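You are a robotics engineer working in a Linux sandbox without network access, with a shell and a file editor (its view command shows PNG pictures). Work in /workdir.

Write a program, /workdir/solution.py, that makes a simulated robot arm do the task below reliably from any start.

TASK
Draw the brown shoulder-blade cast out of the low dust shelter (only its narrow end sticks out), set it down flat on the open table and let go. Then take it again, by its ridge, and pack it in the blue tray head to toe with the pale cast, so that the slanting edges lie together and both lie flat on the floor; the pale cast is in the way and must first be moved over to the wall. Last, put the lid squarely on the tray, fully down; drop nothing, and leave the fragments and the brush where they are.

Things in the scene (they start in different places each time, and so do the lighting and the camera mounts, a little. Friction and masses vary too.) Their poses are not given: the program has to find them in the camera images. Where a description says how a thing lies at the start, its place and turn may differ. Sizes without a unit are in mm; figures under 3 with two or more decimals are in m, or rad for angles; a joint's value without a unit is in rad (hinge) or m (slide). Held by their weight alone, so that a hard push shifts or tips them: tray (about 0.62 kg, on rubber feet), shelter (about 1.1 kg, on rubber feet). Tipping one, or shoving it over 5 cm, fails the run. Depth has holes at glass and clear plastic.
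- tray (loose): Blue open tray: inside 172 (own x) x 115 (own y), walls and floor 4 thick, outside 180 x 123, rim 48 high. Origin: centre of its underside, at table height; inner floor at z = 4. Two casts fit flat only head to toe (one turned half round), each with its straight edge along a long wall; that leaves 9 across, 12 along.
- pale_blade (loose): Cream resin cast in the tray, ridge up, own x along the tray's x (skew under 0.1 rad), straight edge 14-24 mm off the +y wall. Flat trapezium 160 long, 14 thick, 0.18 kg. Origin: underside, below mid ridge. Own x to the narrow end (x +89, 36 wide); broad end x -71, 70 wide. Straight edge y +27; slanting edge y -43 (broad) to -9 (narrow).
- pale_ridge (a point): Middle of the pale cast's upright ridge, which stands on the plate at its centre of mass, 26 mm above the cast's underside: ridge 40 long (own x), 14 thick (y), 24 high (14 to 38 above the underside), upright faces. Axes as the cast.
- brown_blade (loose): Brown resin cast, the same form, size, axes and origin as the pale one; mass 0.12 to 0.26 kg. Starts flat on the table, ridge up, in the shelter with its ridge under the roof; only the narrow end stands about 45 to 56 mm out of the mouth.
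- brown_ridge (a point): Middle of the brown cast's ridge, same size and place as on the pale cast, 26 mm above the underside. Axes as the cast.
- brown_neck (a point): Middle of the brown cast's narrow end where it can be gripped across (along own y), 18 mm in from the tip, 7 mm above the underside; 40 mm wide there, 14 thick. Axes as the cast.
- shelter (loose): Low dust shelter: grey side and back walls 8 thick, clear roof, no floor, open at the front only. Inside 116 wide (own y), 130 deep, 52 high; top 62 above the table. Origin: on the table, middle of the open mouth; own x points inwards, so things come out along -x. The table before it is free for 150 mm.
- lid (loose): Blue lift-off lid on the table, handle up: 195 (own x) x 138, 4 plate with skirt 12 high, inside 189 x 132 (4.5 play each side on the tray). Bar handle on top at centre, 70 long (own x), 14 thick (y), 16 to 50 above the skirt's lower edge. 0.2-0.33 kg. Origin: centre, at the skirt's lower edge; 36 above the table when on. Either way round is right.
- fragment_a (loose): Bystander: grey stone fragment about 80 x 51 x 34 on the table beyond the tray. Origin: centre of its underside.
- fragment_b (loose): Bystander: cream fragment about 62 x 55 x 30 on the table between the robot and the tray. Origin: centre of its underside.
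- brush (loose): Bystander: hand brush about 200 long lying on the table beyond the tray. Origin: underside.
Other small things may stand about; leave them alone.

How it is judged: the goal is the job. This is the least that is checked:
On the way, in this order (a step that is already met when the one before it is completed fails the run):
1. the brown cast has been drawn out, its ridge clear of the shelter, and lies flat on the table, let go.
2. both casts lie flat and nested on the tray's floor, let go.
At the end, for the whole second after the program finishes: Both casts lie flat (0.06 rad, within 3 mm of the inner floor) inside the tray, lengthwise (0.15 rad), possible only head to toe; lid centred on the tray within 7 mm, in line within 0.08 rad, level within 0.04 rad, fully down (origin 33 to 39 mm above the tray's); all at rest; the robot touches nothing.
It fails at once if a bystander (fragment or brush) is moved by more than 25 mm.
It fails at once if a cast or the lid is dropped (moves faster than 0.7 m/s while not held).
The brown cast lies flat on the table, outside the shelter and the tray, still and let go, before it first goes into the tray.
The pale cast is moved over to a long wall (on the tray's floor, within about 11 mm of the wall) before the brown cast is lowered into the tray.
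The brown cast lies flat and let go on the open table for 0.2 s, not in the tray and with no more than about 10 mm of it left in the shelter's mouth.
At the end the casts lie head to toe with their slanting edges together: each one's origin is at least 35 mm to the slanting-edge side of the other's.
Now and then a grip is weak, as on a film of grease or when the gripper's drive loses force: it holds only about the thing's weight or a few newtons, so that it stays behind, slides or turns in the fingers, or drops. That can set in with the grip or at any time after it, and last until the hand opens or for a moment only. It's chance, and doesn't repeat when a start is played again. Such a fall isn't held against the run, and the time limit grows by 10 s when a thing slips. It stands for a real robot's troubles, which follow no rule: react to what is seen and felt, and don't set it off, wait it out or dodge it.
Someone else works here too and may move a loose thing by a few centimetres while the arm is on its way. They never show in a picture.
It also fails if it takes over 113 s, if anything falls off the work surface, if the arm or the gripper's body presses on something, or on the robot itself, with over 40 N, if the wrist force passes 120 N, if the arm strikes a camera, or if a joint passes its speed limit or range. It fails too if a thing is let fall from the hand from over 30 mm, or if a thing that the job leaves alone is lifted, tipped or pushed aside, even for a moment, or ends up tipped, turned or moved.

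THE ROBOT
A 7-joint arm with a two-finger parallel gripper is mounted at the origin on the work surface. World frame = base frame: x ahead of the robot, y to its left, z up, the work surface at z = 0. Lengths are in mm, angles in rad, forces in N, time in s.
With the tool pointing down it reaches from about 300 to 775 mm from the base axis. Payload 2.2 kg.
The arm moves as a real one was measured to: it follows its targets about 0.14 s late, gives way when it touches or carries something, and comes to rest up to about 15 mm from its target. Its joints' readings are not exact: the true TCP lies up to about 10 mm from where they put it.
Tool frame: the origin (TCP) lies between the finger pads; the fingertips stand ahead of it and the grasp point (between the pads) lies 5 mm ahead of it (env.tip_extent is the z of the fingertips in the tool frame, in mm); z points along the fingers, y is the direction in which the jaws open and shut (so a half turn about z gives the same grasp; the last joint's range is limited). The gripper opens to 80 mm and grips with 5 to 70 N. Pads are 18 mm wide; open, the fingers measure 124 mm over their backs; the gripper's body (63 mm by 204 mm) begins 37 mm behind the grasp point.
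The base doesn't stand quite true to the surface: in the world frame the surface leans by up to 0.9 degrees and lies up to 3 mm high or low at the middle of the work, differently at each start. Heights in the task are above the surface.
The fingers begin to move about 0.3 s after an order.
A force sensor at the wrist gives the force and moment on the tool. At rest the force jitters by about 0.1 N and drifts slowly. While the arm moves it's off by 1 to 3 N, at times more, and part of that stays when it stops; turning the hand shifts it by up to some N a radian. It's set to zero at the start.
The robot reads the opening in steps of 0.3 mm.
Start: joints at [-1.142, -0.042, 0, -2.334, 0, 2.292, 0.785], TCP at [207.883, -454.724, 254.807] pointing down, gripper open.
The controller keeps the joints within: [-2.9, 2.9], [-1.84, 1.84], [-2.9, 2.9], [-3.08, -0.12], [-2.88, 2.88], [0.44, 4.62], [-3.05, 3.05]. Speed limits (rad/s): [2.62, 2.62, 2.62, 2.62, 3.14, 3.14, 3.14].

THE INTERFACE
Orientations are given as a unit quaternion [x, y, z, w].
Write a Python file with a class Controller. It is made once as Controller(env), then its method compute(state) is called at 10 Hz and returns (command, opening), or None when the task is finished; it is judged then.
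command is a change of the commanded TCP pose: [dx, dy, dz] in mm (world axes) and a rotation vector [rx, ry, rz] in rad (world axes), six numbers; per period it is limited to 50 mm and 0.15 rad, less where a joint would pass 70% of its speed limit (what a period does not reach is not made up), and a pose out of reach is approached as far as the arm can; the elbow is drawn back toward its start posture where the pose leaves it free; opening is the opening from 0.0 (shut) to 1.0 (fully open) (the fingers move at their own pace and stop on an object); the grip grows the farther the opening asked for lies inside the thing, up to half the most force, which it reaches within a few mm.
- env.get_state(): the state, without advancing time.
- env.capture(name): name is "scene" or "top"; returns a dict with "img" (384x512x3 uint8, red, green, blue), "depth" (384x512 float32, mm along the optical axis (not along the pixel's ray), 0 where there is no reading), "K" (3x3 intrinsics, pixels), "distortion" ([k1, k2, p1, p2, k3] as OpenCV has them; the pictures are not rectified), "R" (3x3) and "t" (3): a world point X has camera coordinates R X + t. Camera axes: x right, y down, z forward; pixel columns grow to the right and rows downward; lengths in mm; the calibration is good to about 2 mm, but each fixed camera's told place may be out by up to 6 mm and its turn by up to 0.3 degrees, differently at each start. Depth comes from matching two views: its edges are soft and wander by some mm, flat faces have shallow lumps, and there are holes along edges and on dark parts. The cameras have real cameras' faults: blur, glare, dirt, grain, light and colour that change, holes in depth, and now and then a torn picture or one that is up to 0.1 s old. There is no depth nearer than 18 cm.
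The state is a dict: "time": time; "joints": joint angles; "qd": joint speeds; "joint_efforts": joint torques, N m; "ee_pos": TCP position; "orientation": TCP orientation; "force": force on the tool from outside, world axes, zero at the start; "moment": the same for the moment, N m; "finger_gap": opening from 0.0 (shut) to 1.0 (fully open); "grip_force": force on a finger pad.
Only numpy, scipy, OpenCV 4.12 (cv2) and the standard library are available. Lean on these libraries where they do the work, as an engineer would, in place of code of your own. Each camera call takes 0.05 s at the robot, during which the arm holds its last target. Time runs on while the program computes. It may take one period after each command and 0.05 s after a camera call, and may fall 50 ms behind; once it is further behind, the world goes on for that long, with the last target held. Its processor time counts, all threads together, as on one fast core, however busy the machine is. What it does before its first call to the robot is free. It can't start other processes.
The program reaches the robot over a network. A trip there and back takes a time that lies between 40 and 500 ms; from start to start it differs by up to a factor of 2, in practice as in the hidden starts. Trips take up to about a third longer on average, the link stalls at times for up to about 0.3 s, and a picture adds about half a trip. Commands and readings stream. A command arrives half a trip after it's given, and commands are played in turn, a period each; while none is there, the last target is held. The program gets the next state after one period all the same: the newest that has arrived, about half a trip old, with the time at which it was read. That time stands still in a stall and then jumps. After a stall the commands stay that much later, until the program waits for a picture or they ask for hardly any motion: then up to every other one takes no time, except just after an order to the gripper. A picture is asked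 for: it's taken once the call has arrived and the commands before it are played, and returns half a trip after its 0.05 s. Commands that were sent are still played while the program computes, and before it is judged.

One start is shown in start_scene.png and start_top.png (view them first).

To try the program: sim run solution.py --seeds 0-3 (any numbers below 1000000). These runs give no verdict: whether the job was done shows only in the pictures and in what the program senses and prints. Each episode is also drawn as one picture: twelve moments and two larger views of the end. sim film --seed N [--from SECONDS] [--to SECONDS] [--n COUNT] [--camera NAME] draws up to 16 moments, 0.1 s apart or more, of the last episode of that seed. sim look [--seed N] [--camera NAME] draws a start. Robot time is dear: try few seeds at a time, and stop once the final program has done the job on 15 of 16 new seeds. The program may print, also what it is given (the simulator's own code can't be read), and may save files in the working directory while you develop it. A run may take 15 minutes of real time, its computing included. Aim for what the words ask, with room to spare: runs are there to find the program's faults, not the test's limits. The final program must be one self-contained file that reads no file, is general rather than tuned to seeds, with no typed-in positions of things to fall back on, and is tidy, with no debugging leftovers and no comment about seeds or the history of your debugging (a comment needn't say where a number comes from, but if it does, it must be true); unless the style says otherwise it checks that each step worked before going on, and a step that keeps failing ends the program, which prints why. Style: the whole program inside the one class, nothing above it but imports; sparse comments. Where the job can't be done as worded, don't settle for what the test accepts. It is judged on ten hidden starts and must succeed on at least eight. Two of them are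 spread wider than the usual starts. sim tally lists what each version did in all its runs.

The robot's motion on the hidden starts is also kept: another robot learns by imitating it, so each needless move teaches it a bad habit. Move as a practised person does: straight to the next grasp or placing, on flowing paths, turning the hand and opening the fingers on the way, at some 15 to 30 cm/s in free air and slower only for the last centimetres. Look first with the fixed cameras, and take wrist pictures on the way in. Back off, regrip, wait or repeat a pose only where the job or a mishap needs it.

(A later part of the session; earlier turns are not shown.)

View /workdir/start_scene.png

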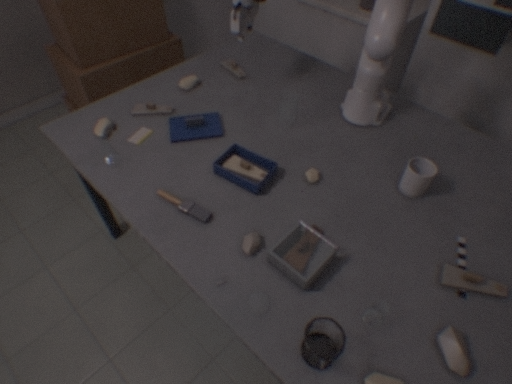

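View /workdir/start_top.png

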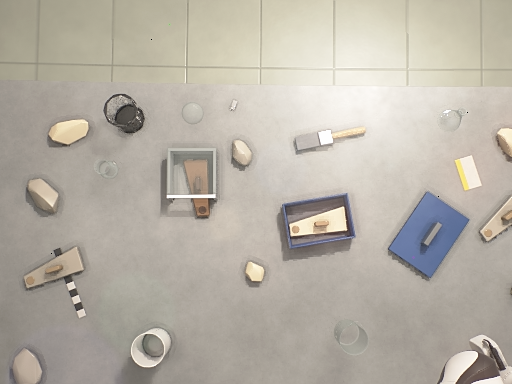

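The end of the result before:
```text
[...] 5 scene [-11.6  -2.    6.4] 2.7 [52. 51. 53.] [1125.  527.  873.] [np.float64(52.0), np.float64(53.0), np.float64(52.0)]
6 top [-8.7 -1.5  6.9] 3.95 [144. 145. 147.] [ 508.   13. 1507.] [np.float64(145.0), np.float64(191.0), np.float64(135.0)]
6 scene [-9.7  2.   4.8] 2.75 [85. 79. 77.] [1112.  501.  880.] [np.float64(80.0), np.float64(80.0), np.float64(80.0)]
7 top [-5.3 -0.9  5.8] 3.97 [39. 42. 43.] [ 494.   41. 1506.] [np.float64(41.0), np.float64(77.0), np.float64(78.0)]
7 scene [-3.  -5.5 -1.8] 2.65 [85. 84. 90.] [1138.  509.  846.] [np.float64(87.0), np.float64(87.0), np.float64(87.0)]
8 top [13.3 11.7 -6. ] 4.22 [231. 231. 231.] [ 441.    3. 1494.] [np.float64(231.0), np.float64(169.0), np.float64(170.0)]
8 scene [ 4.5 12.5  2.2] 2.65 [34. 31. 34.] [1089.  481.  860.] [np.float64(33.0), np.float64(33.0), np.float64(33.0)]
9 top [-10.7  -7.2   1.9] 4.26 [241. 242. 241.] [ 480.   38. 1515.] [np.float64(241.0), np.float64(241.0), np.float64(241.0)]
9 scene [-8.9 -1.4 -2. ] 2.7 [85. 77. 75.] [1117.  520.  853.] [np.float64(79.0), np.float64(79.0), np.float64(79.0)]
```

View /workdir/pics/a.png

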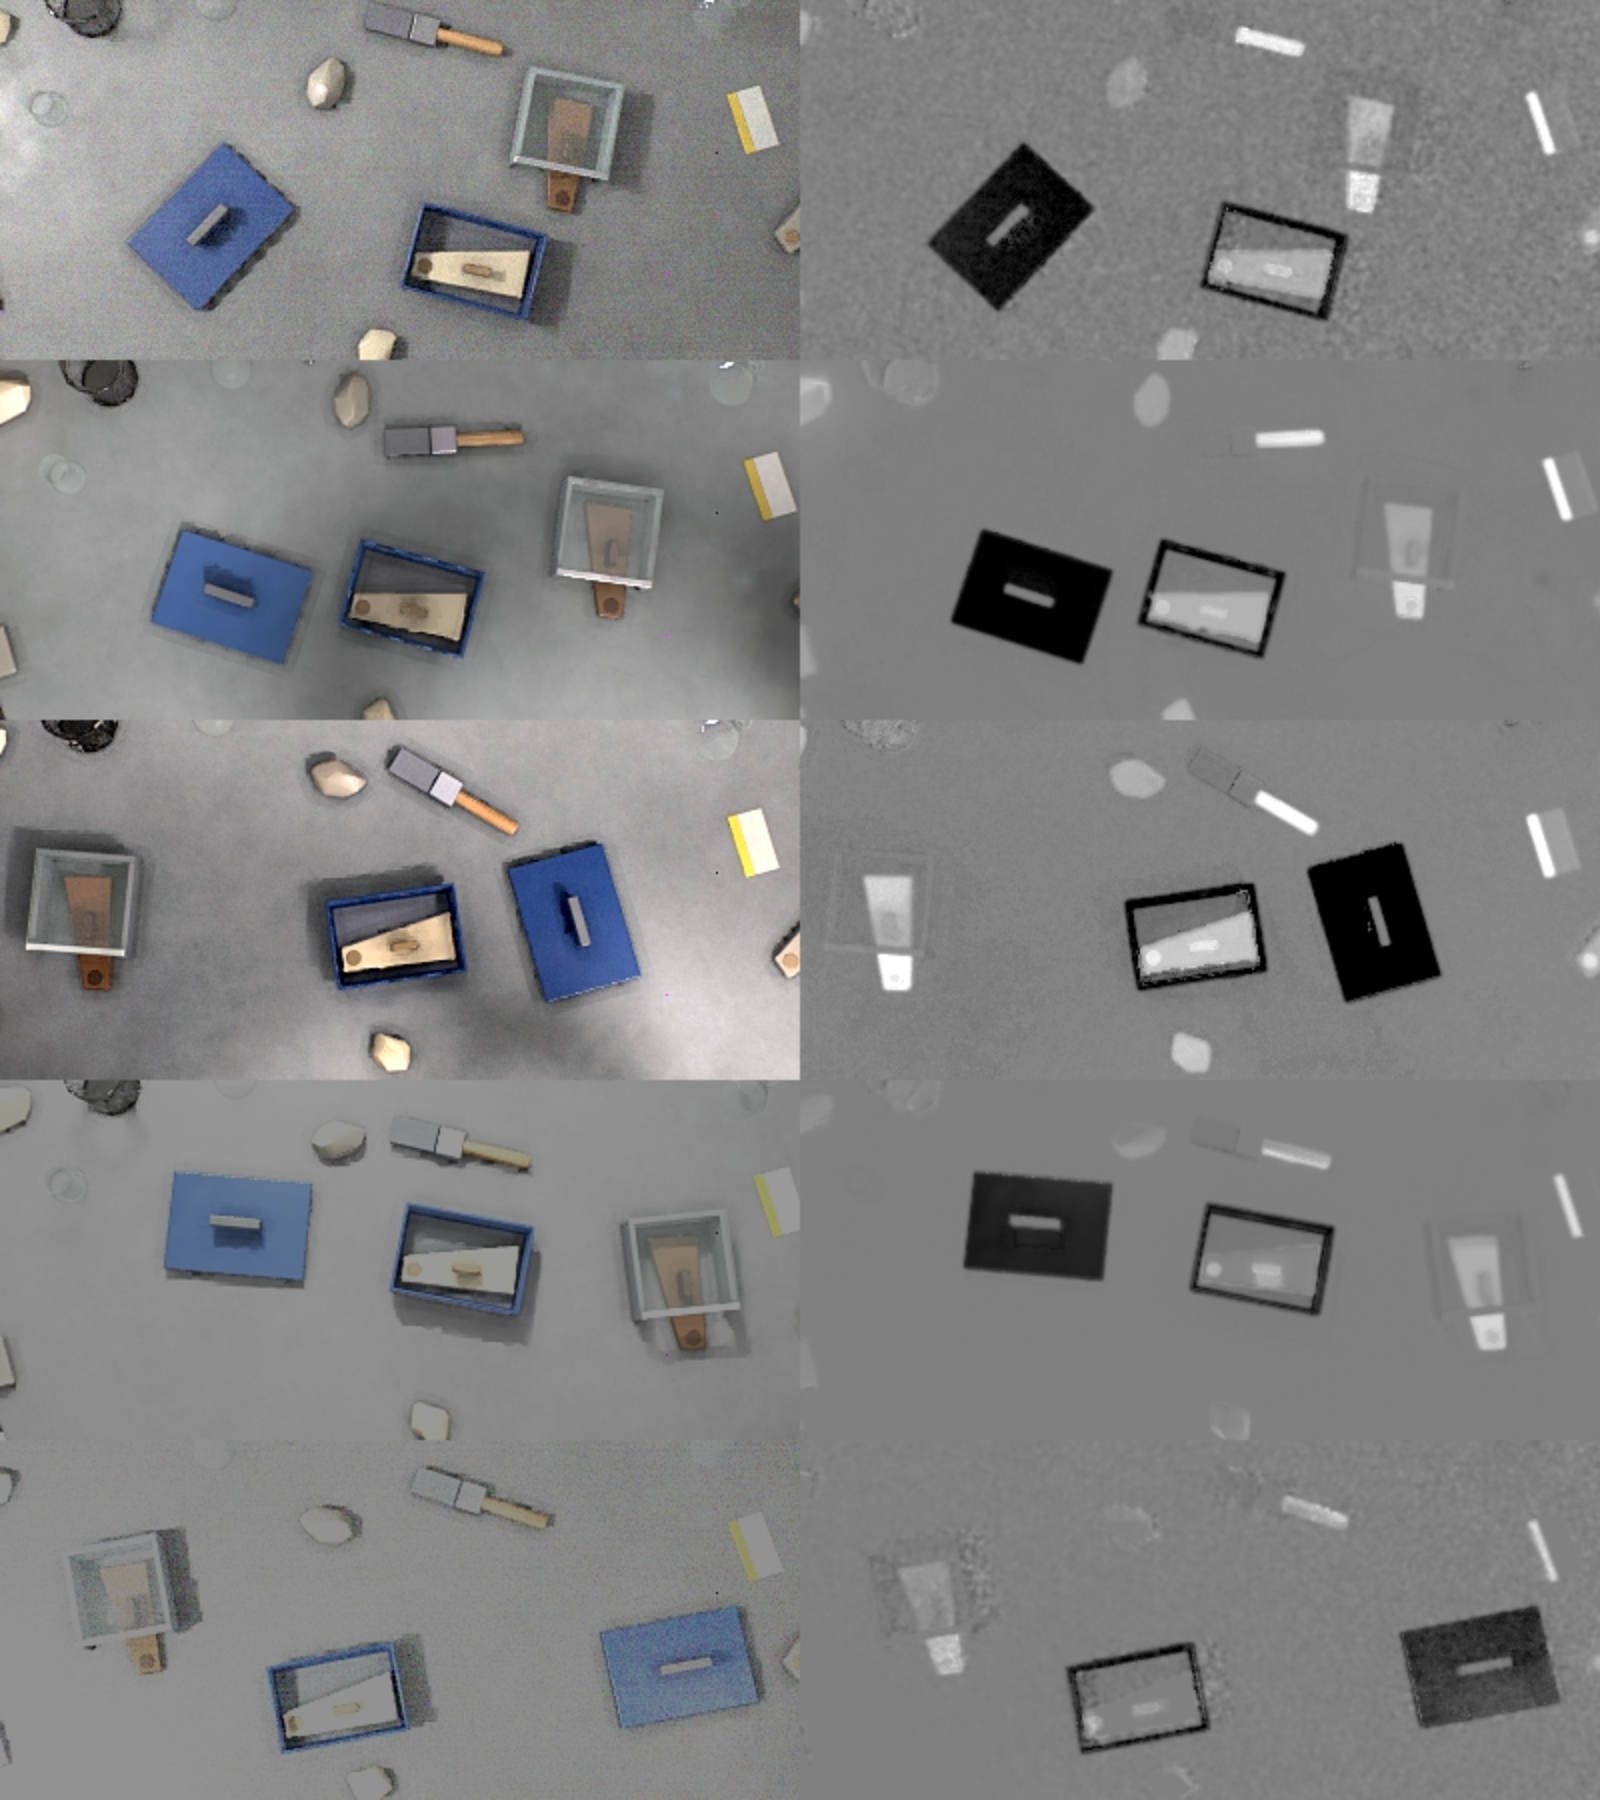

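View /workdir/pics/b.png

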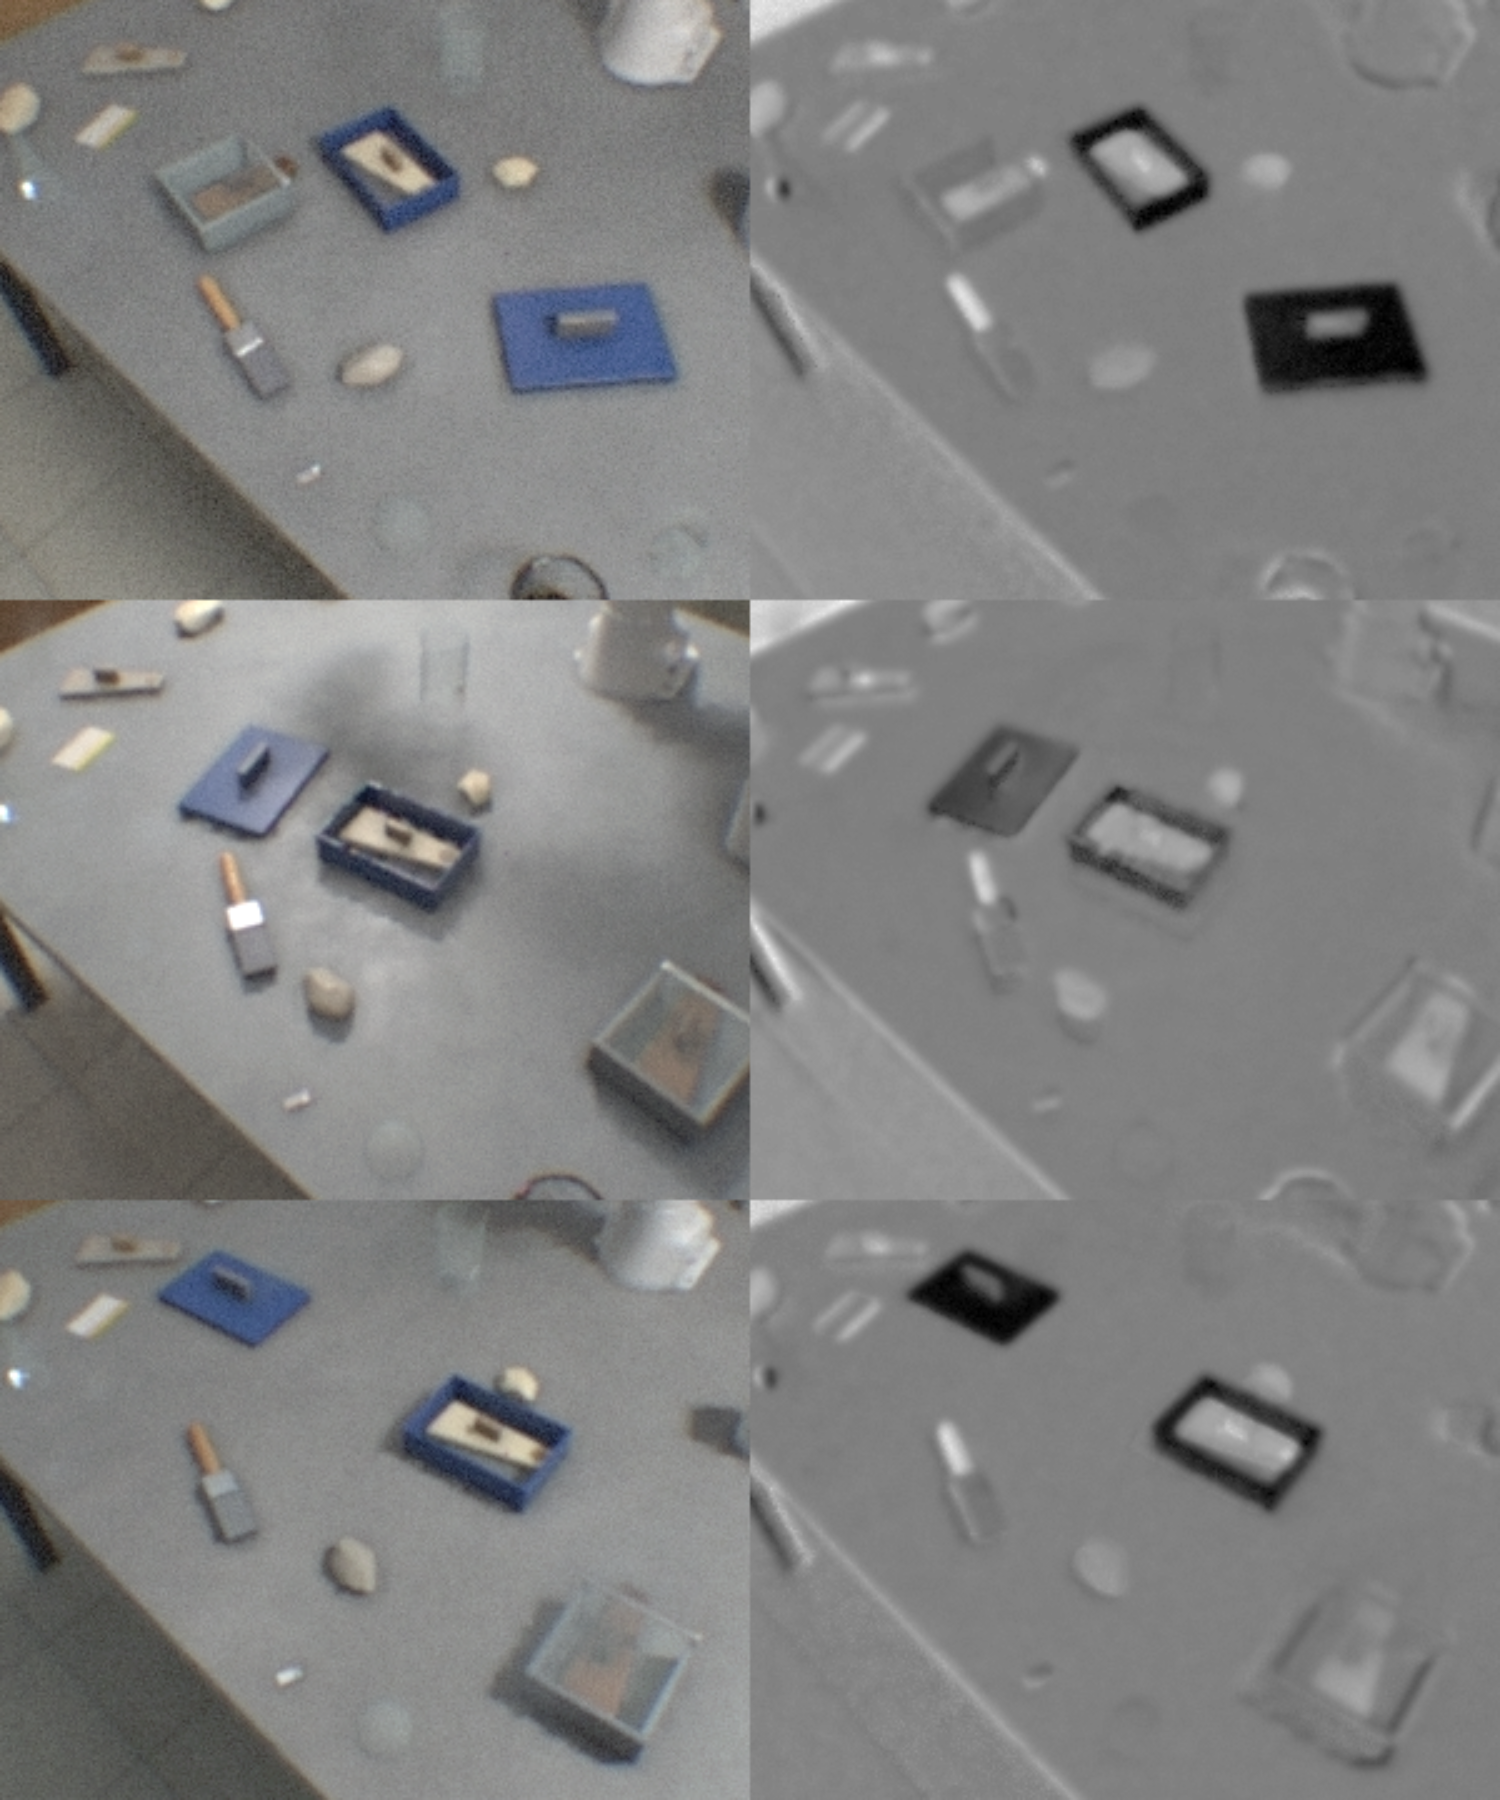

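```bash
cd /workdir; cat > vis.py <<'E'
from types import SimpleNamespace

import cv2
import numpy as np
from scipy.spatial.transform import Rotation


class Vision:
    CAST = np.array([[89., 27], [-71, 27], [-71, -43], [89, -9]])
    BOX = np.array([[1., 1], [-1, 1], [-1, -1], [1, -1]])
    # outline, bottom, top, picture channel
    SHAPES = {
        "tray": (BOX * [90, 61.5], 0, 48, "blue"),
        "lid": (BOX * [97.5, 69], 0, 16, "blue"),
        "brown": (CAST, 0, 14, "warm"),
        "pale": (CAST, 14, 14, "light"),
        "shelter": (BOX * [65, 66] + [73, 0], 62, 62, "hole"),
    }
    MIDDLE = np.array([550., 0, 0])

    def __init__(self):
        self.cams = {}

    @staticmethod
    def turn(yaw):
        c, s = np.cos(yaw), np.sin(yaw)
        return np.array([[c, -s], [s, c]])

    @staticmethod
    def wrap(angle, period=2 * np.pi):
        return (angle + period / 2) % period - period / 2

    def place(self, pose, local):
        return pose[:2] + np.asarray(local, float) @ self.turn(pose[2]).T

    def local(self, pose, xy):
        return (np.asarray(xy, float) - pose[:2]) @ self.turn(pose[2])

    def level_camera(self, shot):
        h, w = shot["depth"].shape
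        grid = np.mgrid[:h, :w][::-1].transpose(1, 2, 0).astype(np.float32)
        rays = cv2.undistortPoints(grid.reshape(-1, 1, 2), shot["K"], shot["distortion"]).reshape(h, w, 2)
        rays = np.dstack([rays, np.ones((h, w), np.float32)])
        cloud = (rays[::2, ::2] * shot["depth"][::2, ::2, None] - shot["t"]) @ shot["R"] - self.MIDDLE
        table = (abs(cloud) < [230, 520, 28]).all(2)
        pts = cloud[table]
        basis, keep = np.c_[pts[:, :2], np.ones(len(pts))], np.ones(len(pts), bool)
        for _ in range(5):
            plane = np.linalg.lstsq(basis[keep], pts[keep, 2], rcond=None)[0]
            rest = pts[:, 2] - basis @ plane
            keep = abs(rest) < 2.3 * rest[keep].std()
        lean = Rotation.from_rotvec([plane[1], -plane[0], 0]).as_matrix()
        eye = (-shot["R"].T @ shot["t"] - self.MIDDLE - [0, 0, plane[2]]) @ lean + self.MIDDLE
        return SimpleNamespace(K=shot["K"], dist=shot["distortion"], R=shot["R"] @ lean, eye=eye,
                               rays=rays, plane=plane, table=table)

    def view(self, name, shot):
        if name not in self.cams:
            self.cams[name] = self.level_camera(shot)
        cam, depth = self.cams[name], shot["depth"]
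        height = (cam.rays @ cam.R[:, 2].astype(np.float32)) * depth + np.float32(cam.eye[2])
        height[depth == 0] = 0
        height = cv2.medianBlur(height, 3)
        hole = cv2.medianBlur((depth == 0).astype(np.uint8), 3)
        bare = cam.table & (abs(height[::2, ::2]) < 7)
        img = shot["img"].astype(np.float32)
        img /= np.maximum(np.median(img[::2, ::2][bare], axis=0), 1)
        light = img @ np.float32([0.3, 0.5, 0.2])
        tint = cv2.GaussianBlur((img[..., 0] - img[..., 2]) / (light + 0.3), (0, 0), 0.6)
        channels = dict(blue=np.maximum(-tint, 0), warm=np.maximum(tint, 0), hole=cv2.GaussianBlur(hole.astype(np.float32), (0, 0), 1),
                        light=cv2.GaussianBlur(np.sqrt(light), (0, 0), 0.6))
        return SimpleNamespace(name=name, cam=cam, height=height, hole=hole, channels=channels, img=shot["img"])

    @staticmethod
    def project(cam, points):
        p = (points - cam.eye) @ cam.R.T
        xy = p[..., :2] / p[..., 2:]
        r2 = (xy ** 2).sum(-1, keepdims=True)
        xy = xy * (1 + r2 * (cam.dist[0] + r2 * (cam.dist[1] + r2 * cam.dist[4])))
        return xy * cam.K.diagonal()[:2] + cam.K[:2, 2]

    @staticmethod
    def lift(cam, mask, z):
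        rays = cam.rays[mask] @ cam.R
        return cam.eye[:2] + rays[:, :2] * (z - cam.eye[2]) / rays[:, 2:]

    @staticmethod
    def sample(image, px):
        flat = px.astype(np.float32).reshape(-1, px.shape[-2], 2)
        return cv2.remap(image, flat, None, cv2.INTER_LINEAR, borderMode=cv2.BORDER_REPLICATE).reshape(px.shape[:-1])

    def outline(self, name, pose, z, cam):
        """Points on the silhouette in the thing's own frame, with their outward normals."""
        corners, low, high, _ = self.SHAPES[name]
        eye = self.local(pose, cam.eye[:2])
        points, normals = [], []
        for a, b in zip(corners, np.roll(corners, -1, 0)):
            length = np.linalg.norm(b - a)
            normal = np.array([b[1] - a[1], a[0] - b[0]]) / length
            xy = np.linspace(a, b, int(length / 5) + 2)[1:-1]
            faces = (eye - a) @ normal > 0
            points.append(np.c_[xy, np.full(len(xy), z + (low if faces else high))])
            normals.append(np.tile(normal, (len(xy), 1)))
        return np.vstack(points), np.vstack(normals)

    def fit(self, name, views, guess, z=0., reach=12., swing=0.1, tray=None):
        """Best pose near the guess, and the share of the visible outline that agrees with it."""
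        pose = np.array(guess, float)
        channel = self.SHAPES[name][3]
        hidden = []
        for v in views:
            above = cv2.dilate((v.height > max(z + self.SHAPES[name][2] + 30, 78)).astype(np.uint8), np.ones((3, 3)))
            above |= cv2.dilate(above, np.ones((9, 9))) & v.hole
            hidden.append(cv2.dilate(above, np.ones((3, 3))).astype(np.float32))
        for span, step, arc, tick in ((reach, 3, swing, 0.04), (3, 1, 0.03, 0.01), (0.75, 0.25, 0.008, 0.004)):
            line = np.arange(-round(span / step), round(span / step) + 1) * step
            shifts = np.stack(np.meshgrid(line, line), -1).reshape(-1, 2)
            yaws = pose[2] + np.arange(-round(arc / tick), round(arc / tick) + 1) * tick
            total, parts = 0, []
            for v, mask in zip(views, hidden):
                points, normals = self.outline(name, pose, z, v.cam)
                world = np.stack([np.c_[self.place([*pose[:2], yaw], points[:, :2]), points[:, 2]] for yaw in yaws])
                px = self.project(v.cam, world)
                mid = world[len(yaws) // 2]
                jac = np.stack([self.project(v.cam, mid + e) - px[len(yaws) // 2] for e in np.eye(3)[:2]], 1)
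                out = normals @ self.turn(pose[2]).T
                across = np.linalg.solve(jac, out[..., None])[..., 0]
                across *= (1.3 if step > 1 else 1.) / np.linalg.norm(across, axis=1, keepdims=True)
                px = px.astype(np.float32)[:, None] + np.tensordot(shifts, jac, (1, 1)).astype(np.float32)
                seen = 1 - self.sample(mask, px if step > 1 else px[len(yaws) // 2, len(shifts) // 2])
                if tray is not None and z < 34:
                    rim = mid[:, :2] + (v.cam.eye[:2] - mid[:, :2]) * (48 - mid[:, 2:]) / (v.cam.eye[2] - mid[:, 2:])
                    seen = seen * (abs(self.local(tray, rim)) < [85, 56.5]).all(1)
                across = across.astype(np.float32)
                edge = self.sample(v.channels[channel], px - across) - self.sample(v.channels[channel], px + across)
                scale = max(np.percentile(edge[:, ::3, ::3], 98 if step > 1 else 85), 0.04)
                weight = 1. if v.name == "top" else 0.35
                total = total + weight * (np.tanh(edge / scale) * seen).sum(-1)
                parts.append((edge, np.broadcast_to(seen, edge.shape), scale, out, weight))
            i, j = np.unravel_index(np.argmax(total), total.shape)
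            pose = np.array([*(pose[:2] + shifts[j]), yaws[i]])
        info = []
        for edge, seen, scale, out, weight in parts:
            good = (edge[i, j] > 0.3 * scale) * seen[i, j]
            info.append((round(float(seen[i, j].mean()), 2), round(float(good.sum() / max(seen[i, j].sum(), 1)), 2), round(float(scale), 2)))
        return pose, info

    def blob_pose(self, cam, mask, z):
        (x, y), (w, h), angle = cv2.minAreaRect(self.lift(cam, mask, z).astype(np.float32))
        return np.array([x, y, np.radians(angle + 90 * (h > w))]), max(w, h), min(w, h)

    def blobs(self, cam, mask, z, size):
        count, labels, stats, _ = cv2.connectedComponentsWithStats(mask.astype(np.uint8))
        found = [self.blob_pose(cam, labels == k, z) + (labels == k,) for k in range(1, count) if stats[k, 4] > 120]
        return sorted(found, key=lambda f: abs(f[1] - size[0]) + abs(f[2] - size[1]))

    def survey(self, top):
        cam, found = top.cam, {}
        blue = cv2.GaussianBlur(top.channels["blue"], (0, 0), 0.8) * (abs(top.height - 25) < 60)
        blue = (blue > 0.35 * np.percentile(blue, 99.3)).astype(np.uint8)
        pose, _, _, mask = self.blobs(cam, cv2.morphologyEx(blue, cv2.MORPH_OPEN, np.ones((11, 11))), 16, (195, 138))[0]
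        found["lid"] = self.fit("lid", [top], pose)
        blue[cv2.dilate(mask.astype(np.uint8), np.ones((7, 7))) > 0] = 0
        pose = self.blobs(cam, cv2.morphologyEx(blue, cv2.MORPH_CLOSE, np.ones((7, 7))), 40, (182, 125))[0][0]
        found["tray"] = self.fit("tray", [top], pose)
        tray = found["tray"][0]
        tries = []
        for yaw in (0, np.pi):
            t = tray + [0, 0, yaw]
            tries.append(self.fit("pale", [top], [*self.place(t, [-9, 11]), t[2]], 4, 9, 0.12, t))
        found["pale"] = max(tries, key=lambda f: f[1][0][1] * f[1][0][2])
        pose = self.blobs(cam, cv2.morphologyEx(top.hole, cv2.MORPH_OPEN, np.ones((9, 9))), 62, (132, 130))[0][0]
        tries = []
        for k in range(4):
            t = pose + [0, 0, k * np.pi / 2]
            tries.append(self.fit("brown", [top], [*self.place(t, [34, 5]), t[2]], 0, 18, 0.16))
        found["brown"] = max(tries, key=lambda f: f[1][0][1] * f[1][0][2])
        pose[2] = found["brown"][0][2] + np.pi + self.wrap(pose[2] - found["brown"][0][2], np.pi / 2)
        found["shelter"] = self.fit("shelter", [top], [*self.place(pose, [-73, 0]), pose[2]])
        return found
E
cat > tv.py <<'E'
from vis import *
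import pickle,glob,time,sys
def draw(V,v,items,box=None,s=4):
    im=v.img[...,::-1].astype(np.float32); im=np.clip(im*130/np.median(im[150:300,100:400]),0,255).astype(np.uint8)
    im=cv2.resize(im,None,fx=s,fy=s,interpolation=cv2.INTER_CUBIC)
    for n,p,z in items:
        pts,_=V.outline(n,p,z,v.cam)
        for q in V.project(v.cam,np.c_[V.place(p,pts[:,:2]),pts[:,2]]):
            cv2.circle(im,tuple(((q+.5)*s-.5).round().astype(int)),1,(0,255,0) if n!='tray' else (0,0,255),-1)
    return im if box is None else im[box[1]*s:box[3]*s,box[0]*s:box[2]*s]
if __name__=='__main__':
  np.set_printoptions(precision=3,suppress=True,linewidth=200)
  ims=[]
  for k,f in enumerate(sorted(glob.glob('data/g*.pkl'))):
    d=pickle.load(open(f,'rb')); V=Vision()
    t=time.process_time(); vs=[V.view(*x) for x in d]; t1=time.process_time(); F=V.survey(vs[0]); print('seed',k,t1-t,time.process_time()-t1)
    for n,(p,i) in F.items():
        z=4*(n=='pale'); tr=F['tray'][0] if z else None
        R=[V.fit(n,[v],p,z,18 if v.name=='scene' else 6,0.04,tr) for v in vs]
        print(' %-8s'%n,p,i,'top sd',np.std([r[0] for r in R[::2]],0),'scene',np.mean([r[0] for r in R[1::2]],0)-p,np.std([r[0] for r in R[1::2]],0)[:2].round(1),R[1][1])
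    pl=F['pale'][0]; tr=F['tray'][0].copy(); tr[2]=pl[2]+V.wrap(tr[2]-pl[2],np.pi)
    print('  pale in tray',V.local(tr,pl[:2]),pl[2]-tr[2],'brown in shelter',V.local(F['shelter'][0],F['brown'][0][:2]),V.wrap(F['brown'][0][2]-F['shelter'][0][2]-np.pi), 'tray corners',V.local(F['shelter'][0],V.place(tr,V.SHAPES['tray'][0])).round().tolist())
    if k in (3,7,9): ims.append(draw(V,vs[0],[(n,p,4*(n=='pale')) for n,(p,i) in F.items()],(80,150,480,290)))
  cv2.imwrite('pics/a.png',np.vstack(ims))
E
OMP_NUM_THREADS=1 python3 tv.py
```

View /workdir/pics/a.png

```text
seed 0 0.06956270399999998 0.05904162300000004
 lid      [646.833 306.778   0.476] [(1.0, 1.0, 0.34)] top sd [0. 0. 0.] scene [-8.    -1.    -0.003] [0.2 0.2] [(1.0, 1.0, 0.2)]
 tray     [486.938  60.161   1.275] [(1.0, 1.0, 0.31)] top sd [0. 0. 0.] scene [-10.083   2.083   0.01 ] [0.2 0.2] [(1.0, 1.0, 0.15)]
 pale     [469.54   55.514   1.321] [(1.0, 1.0, 0.58)] top sd [0. 0. 0.] scene [-7.917  0.583  0.007] [0.1 0.1] [(0.87, 1.0, 0.35)]
 brown    [ 610.765 -281.701    3.154] [(1.0, 0.88, 0.18)] top sd [0.    0.118 0.   ] scene [-11.917   1.083  -0.069] [2.4 0.4] [(1.0, 0.88, 0.07)]
 shelter  [ 572.233 -273.002    6.371] [(1.0, 1.0, 0.64)] top sd [0.118 0.    0.   ] scene [-4.583  5.5   -0.001] [0.1 0.2] [(1.0, 1.0, 0.62)]
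  pale in tray [-9.523 15.284] 0.04600000000000004 brown in shelter [ 37.615 -12.063] -0.07599999999999962 tray corners [[-79.0, 446.0], [-146.0, 279.0], [-32.0, 233.0], [35.0, 400.0]]
seed 1 0.07860914900000004 0.05644311199999996
 lid      [580.849 419.963   1.238] [(1.0, 1.0, 0.36)] top sd [0.    0.118 0.   ] scene [  3.833 -14.583  -0.001] [0.1 0.1] [(1.0, 0.95, 0.16)]
 tray     [643.195 162.213   1.838] [(1.0, 1.0, 0.3)] top sd [0. 0. 0.] scene [ 7.    -8.833 -0.01 ] [0.2 0.1] [(1.0, 0.99, 0.12)]
 pale     [633.214 151.626   1.794] [(1.0, 1.0, 0.56)] top sd [0. 0. 0.] scene [ 8.5   -6.833 -0.007] [0.2 0.5] [(1.0, 0.92, 0.33)]
 brown    [ 581.96  -418.671    3.148] [(1.0, 0.71, 0.18)] top sd [0.    0.236 0.004] scene [  2.25  -11.917   0.009] [1.1 0.7] [(1.0, 0.56, 0.06)]
 shelter  [ 547.24  -402.581    6.232] [(1.0, 1.0, 0.64)] top sd [0.118 0.312 0.002] scene [10.667 -4.333  0.025] [0.5 0.1] [(1.0, 0.99, 0.62)]
  pale in tray [-7.573 12.424] -0.04400000000000004 brown in shelter [ 35.499 -14.287] 0.05799999999999805 tray corners [[-20.0, 635.0], [37.0, 464.0], [153.0, 503.0], [97.0, 674.0]]
seed 2 0.06935888400000001 0.06207167800000002
 lid      [ 643.147 -288.15     1.472] [(1.0, 1.0, 0.33)] top sd [0.    0.118 0.   ] scene [ 4.083 -3.167  0.005] [0.1 0.2] [(1.0, 1.0, 0.2)]
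 tray     [493.39  110.293   1.441] [(1.0, 1.0, 0.29)] top sd [0.118 0.118 0.   ] scene [-0.167 -3.167  0.009] [0.4 0.3] [(1.0, 1.0, 0.16)]
 pale     [475.82  105.79    1.425] [(1.0, 0.99, 0.41)] top sd [0. 0. 0.] scene [ 1.25  -2.167  0.008] [0.  0.5] [(0.89, 1.0, 0.38)]
 brown    [526.191 350.199   2.969] [(1.0, 0.91, 0.13)] top sd [0.236 0.    0.   ] scene [-6.583 -4.667  0.03 ] [0.3 0.5] [(1.0, 0.96, 0.08)]
 shelter  [490.268 360.459   6.096] [(1.0, 0.94, 0.63)] top sd [0.118 0.236 0.003] scene [ 3.25  -2.     0.011] [0.2 0.4] [(1.0, 0.9, 0.62)]
  pale in tray [-6.736 16.842] -0.016000000000000014 brown in shelter [37.203 -3.405] 0.013999999999999346 tray corners [[-17.0, -159.0], [-7.0, -339.0], [116.0, -332.0], [106.0, -152.0]]
seed 3 0.06439348000000011 0.058288474000000035
 lid      [540.632 255.072   2.41 ] [(1.0, 1.0, 0.32)] top sd [0.    0.118 0.002] scene [-10.417   4.417  -0.003] [0.1 0.1] [(1.0, 1.0, 0.19)]
 tray     [ 495.518 -113.323    1.32 ] [(1.0, 1.0, 0.35)] top sd [0.118 0.118 0.002] scene [-12.25    2.25    0.006] [0. 0.] [(1.0, 1.0, 0.19)]
 pale     [ 483.88  -117.565    1.39 ] [(1.0, 1.0, 0.53)] top sd [0.    0.118 0.002] scene [-11.167   2.833   0.015] [0.1 0.3] [(0.84, 1.0, 0.28)]
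 brown    [ 657.306 -246.733    2.938] [(1.0, 0.76, 0.21)] top sd [0.118 0.204 0.004] scene [-13.75   -3.5    -0.078] [0.5 0.5] [(1.0, 0.69, 0.08)]
 shelter  [ 621.215 -229.207    6.109] [(1.0, 1.0, 0.63)] top sd [0.236 0.236 0.002] scene [-7.     6.    -0.003] [0.2 0.2] [(1.0, 1.0, 0.64)]
  pale in tray [-6.995 10.223] 0.07000000000000006 brown in shelter [ 38.581 -11.013] -0.02999999999999936 tray corners [[-198.0, 187.0], [-212.0, 7.0], [-89.0, -2.0], [-76.0, 177.0]]
seed 4 0.06943216299999988 0.05172905699999997
 lid      [490.513 359.063   0.409] [(1.0, 1.0, 0.31)] top sd [0. 0. 0.] scene [0.667 5.25  0.003] [0.1 0. ] [(1.0, 1.0, 0.21)]
 tray     [636.242 -83.167   1.621] [(1.0, 1.0, 0.28)] top sd [0. 0. 0.] scene [-0.5    3.5    0.003] [0. 0.] [(1.0, 1.0, 0.18)]
 pale     [622.21  -91.461   1.593] [(1.0, 1.0, 0.46)] top sd [0. 0. 0.] scene [1.333 6.    0.011] [0.1 0.2] [(0.84, 1.0, 0.25)]
 brown    [ 586.364 -279.606    2.926] [(1.0, 0.89, 0.2)] top sd [0. 0. 0.] scene [-2.333 -0.917 -0.078] [0.2 0.1] [(1.0, 0.96, 0.07)]
 shelter  [ 548.237 -267.997    6.148] [(1.0, 1.0, 0.64)] top sd [0.118 0.204 0.003] scene [4.083 8.333 0.006] [0.4 0.7] [(1.0, 0.97, 0.62)]
  pale in tray [-7.575 14.432] -0.028000000000000025 brown in shelter [39.345 -6.357] -0.08000000000000007 tray corners [[-15.0, 272.0], [18.0, 95.0], [139.0, 118.0], [106.0, 295.0]]
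seed 5 0.06461394000000009 0.053672648000000045
 lid      [524.969 246.61    1.276] [(1.0, 1.0, 0.34)] top sd [0. 0. 0.] scene [-3.667 -9.75   0.005] [0.4 0.2] [(1.0, 0.57, 0.12)]
 tray     [523.123  -8.06    1.314] [(1.0, 1.0, 0.35)] top sd [0. 0. 0.] scene [ 1.167 -0.667  0.017] [0.3 0.1] [(1.0, 0.98, 0.11)]
 pale     [504.948 -12.721   1.37 ] [(1.0, 1.0, 0.49)] top sd [0.    0.118 0.   ] scene [2.25  0.667 0.017] [0.  0.1] [(0.85, 1.0, 0.27)]
 brown    [ 589.186 -289.42     3.038] [(1.0, 0.94, 0.2)] top sd [0.236 0.118 0.002] scene [-4.917 -8.417 -0.078] [0.4 1.8] [(1.0, 0.78, 0.05)]
 shelter  [ 549.93  -270.843    6.152] [(1.0, 1.0, 0.64)] top sd [0.204 0.312 0.002] scene [6.333 4.667 0.014] [0.2 0.5] [(1.0, 0.97, 0.63)]
  pale in tray [-9.124 16.395] 0.05600000000000005 brown in shelter [ 41.355 -13.262] 0.02799999999999958 tray corners [[-111.0, 354.0], [-133.0, 175.0], [-11.0, 160.0], [11.0, 339.0]]
seed 6 0.06377521900000005 0.053109729999999855
 lid      [ 656.659 -273.742    1.778] [(1.0, 1.0, 0.29)] top sd [0.118 0.118 0.002] scene [5.583 1.083 0.   ] [0.1 0.2] [(1.0, 1.0, 0.13)]
 tray     [470.249  69.677   1.494] [(1.0, 1.0, 0.28)] top sd [0. 0. 0.] scene [ 2.083  3.5   -0.003] [0.2 0.4] [(1.0, 1.0, 0.09)]
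 pale     [454.091  62.796   1.436] [(1.0, 1.0, 0.5)] top sd [0.    0.118 0.002] scene [6.583 6.583 0.007] [0.1 0.1] [(0.85, 1.0, 0.31)]
 brown    [627.904 273.606   3.095] [(1.0, 0.91, 0.22)] top sd [0.204 0.118 0.002] scene [4.    2.5   0.013] [0. 0.] [(1.0, 0.91, 0.07)]
 shelter  [594.367 278.66    6.207] [(1.0, 1.0, 0.64)] top sd [0.236 0.408 0.006] scene [9.917 6.    0.013] [0.3 0.2] [(1.0, 0.83, 0.63)]
  pale in tray [-8.099 15.583] -0.05800000000000005 brown in shelter [33.825 -2.483] 0.02999999999999936 tray corners [[-169.0, -128.0], [-169.0, -308.0], [-46.0, -308.0], [-46.0, -128.0]]
seed 7 0.06417688999999993 0.053957678000000175
 lid      [ 578.527 -263.543    0.293] [(1.0, 1.0, 0.48)] top sd [0.118 0.118 0.   ] scene [ 2.167 -2.25   0.003] [0.1 0. ] [(1.0, 0.99, 0.12)]
 tray     [549.968 -11.01    1.736] [(1.0, 1.0, 0.48)] top sd [0.204 0.    0.002] scene [ 2.25  -0.5    0.005] [0.4 0.2] [(1.0, 1.0, 0.11)]
 pale     [537.348 -24.446   1.716] [(1.0, 0.96, 0.82)] top sd [0. 0. 0.] scene [ 2.583  1.    -0.012] [0.1 0.2] [(0.89, 0.99, 0.32)]
 brown    [554.985 410.7     3.16 ] [(1.0, 0.65, 0.33)] top sd [0.236 0.    0.   ] scene [0.917 1.417 0.021] [0.8 0.1] [(1.0, 0.93, 0.06)]
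 shelter  [517.353 417.801   6.235] [(1.0, 0.89, 0.64)] top sd [0.236 0.204 0.005] scene [ 6.75   4.167 -0.007] [0.  0.2] [(1.0, 1.0, 0.64)]
  pale in tray [-11.178  14.658] -0.020000000000000018 brown in shelter [37.928 -5.293] 0.06600000000000072 tray corners [[-26.0, -352.0], [12.0, -528.0], [132.0, -502.0], [94.0, -326.0]]
seed 8 0.06632511200000035 0.051323703
 lid      [645.604 243.83    1.512] [(1.0, 1.0, 0.25)] top sd [0.236 0.    0.002] scene [-3.583  3.25  -0.007] [0.3 0.2] [(1.0, 1.0, 0.2)]
 tray     [605.568 -73.35    1.413] [(1.0, 1.0, 0.27)] top sd [0.118 0.118 0.002] scene [-7.25   5.333 -0.008] [0.2 0.6] [(1.0, 1.0, 0.16)]
 pale     [592.291 -79.261   1.479] [(1.0, 0.94, 0.45)] top sd [0. 0. 0.] scene [-3.667  6.75  -0.003] [0.5 0.2] [(0.82, 0.99, 0.29)]
 brown    [ 577.986 -382.122    3.224] [(1.0, 0.88, 0.18)] top sd [0. 0. 0.] scene [-10.     -5.5    -0.078] [16.6  4.3] [(1.0, 0.53, 0.09)]
 shelter  [ 537.919 -380.217    6.415] [(1.0, 1.0, 0.63)] top sd [0.312 0.204 0.003] scene [-3.583 12.417 -0.01 ] [0.2 0.4] [(1.0, 0.88, 0.6)]
  pale in tray [-7.923 12.184] 0.06600000000000006 brown in shelter [39.466 -7.173] -0.05000000000000071 tray corners [[74.0, 399.0], [23.0, 227.0], [141.0, 191.0], [192.0, 364.0]]
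seed 9 0.0634922790000001 0.054818259999999785
 lid      [ 534.14  -395.345    1.733] [(1.0, 1.0, 0.23)] top sd [0.    0.118 0.002] scene [-10.25   -1.      0.006] [0. 0.] [(1.0, 1.0, 0.2)]
 tray     [503.339  85.217   1.731] [(1.0, 1.0, 0.3)] top sd [0.    0.    0.002] scene [-13.333   2.      0.001] [0.1 0. ] [(1.0, 1.0, 0.16)]
 pale     [487.91   76.332   1.711] [(1.0, 0.56, 0.44)] top sd [0.118 0.    0.002] scene [-10.      3.5     0.005] [0. 0.] [(0.87, 1.0, 0.35)]
 brown    [632.7   373.208   3.287] [(1.0, 0.69, 0.13)] top sd [0.236 0.    0.   ] scene [-19.333  -2.667   0.075] [0.2 0.3] [(1.0, 0.45, 0.04)]
 shelter  [592.165 375.57    6.446] [(1.0, 1.0, 0.64)] top sd [0.118 0.312 0.003] scene [-7.25   3.5    0.006] [0. 0.] [(1.0, 1.0, 0.64)]
  pale in tray [-6.318 16.645] -0.020000000000000018 brown in shelter [39.613 -8.916] -0.017999999999999794 tray corners [[-196.0, -182.0], [-197.0, -362.0], [-74.0, -362.0], [-73.0, -182.0]]
```

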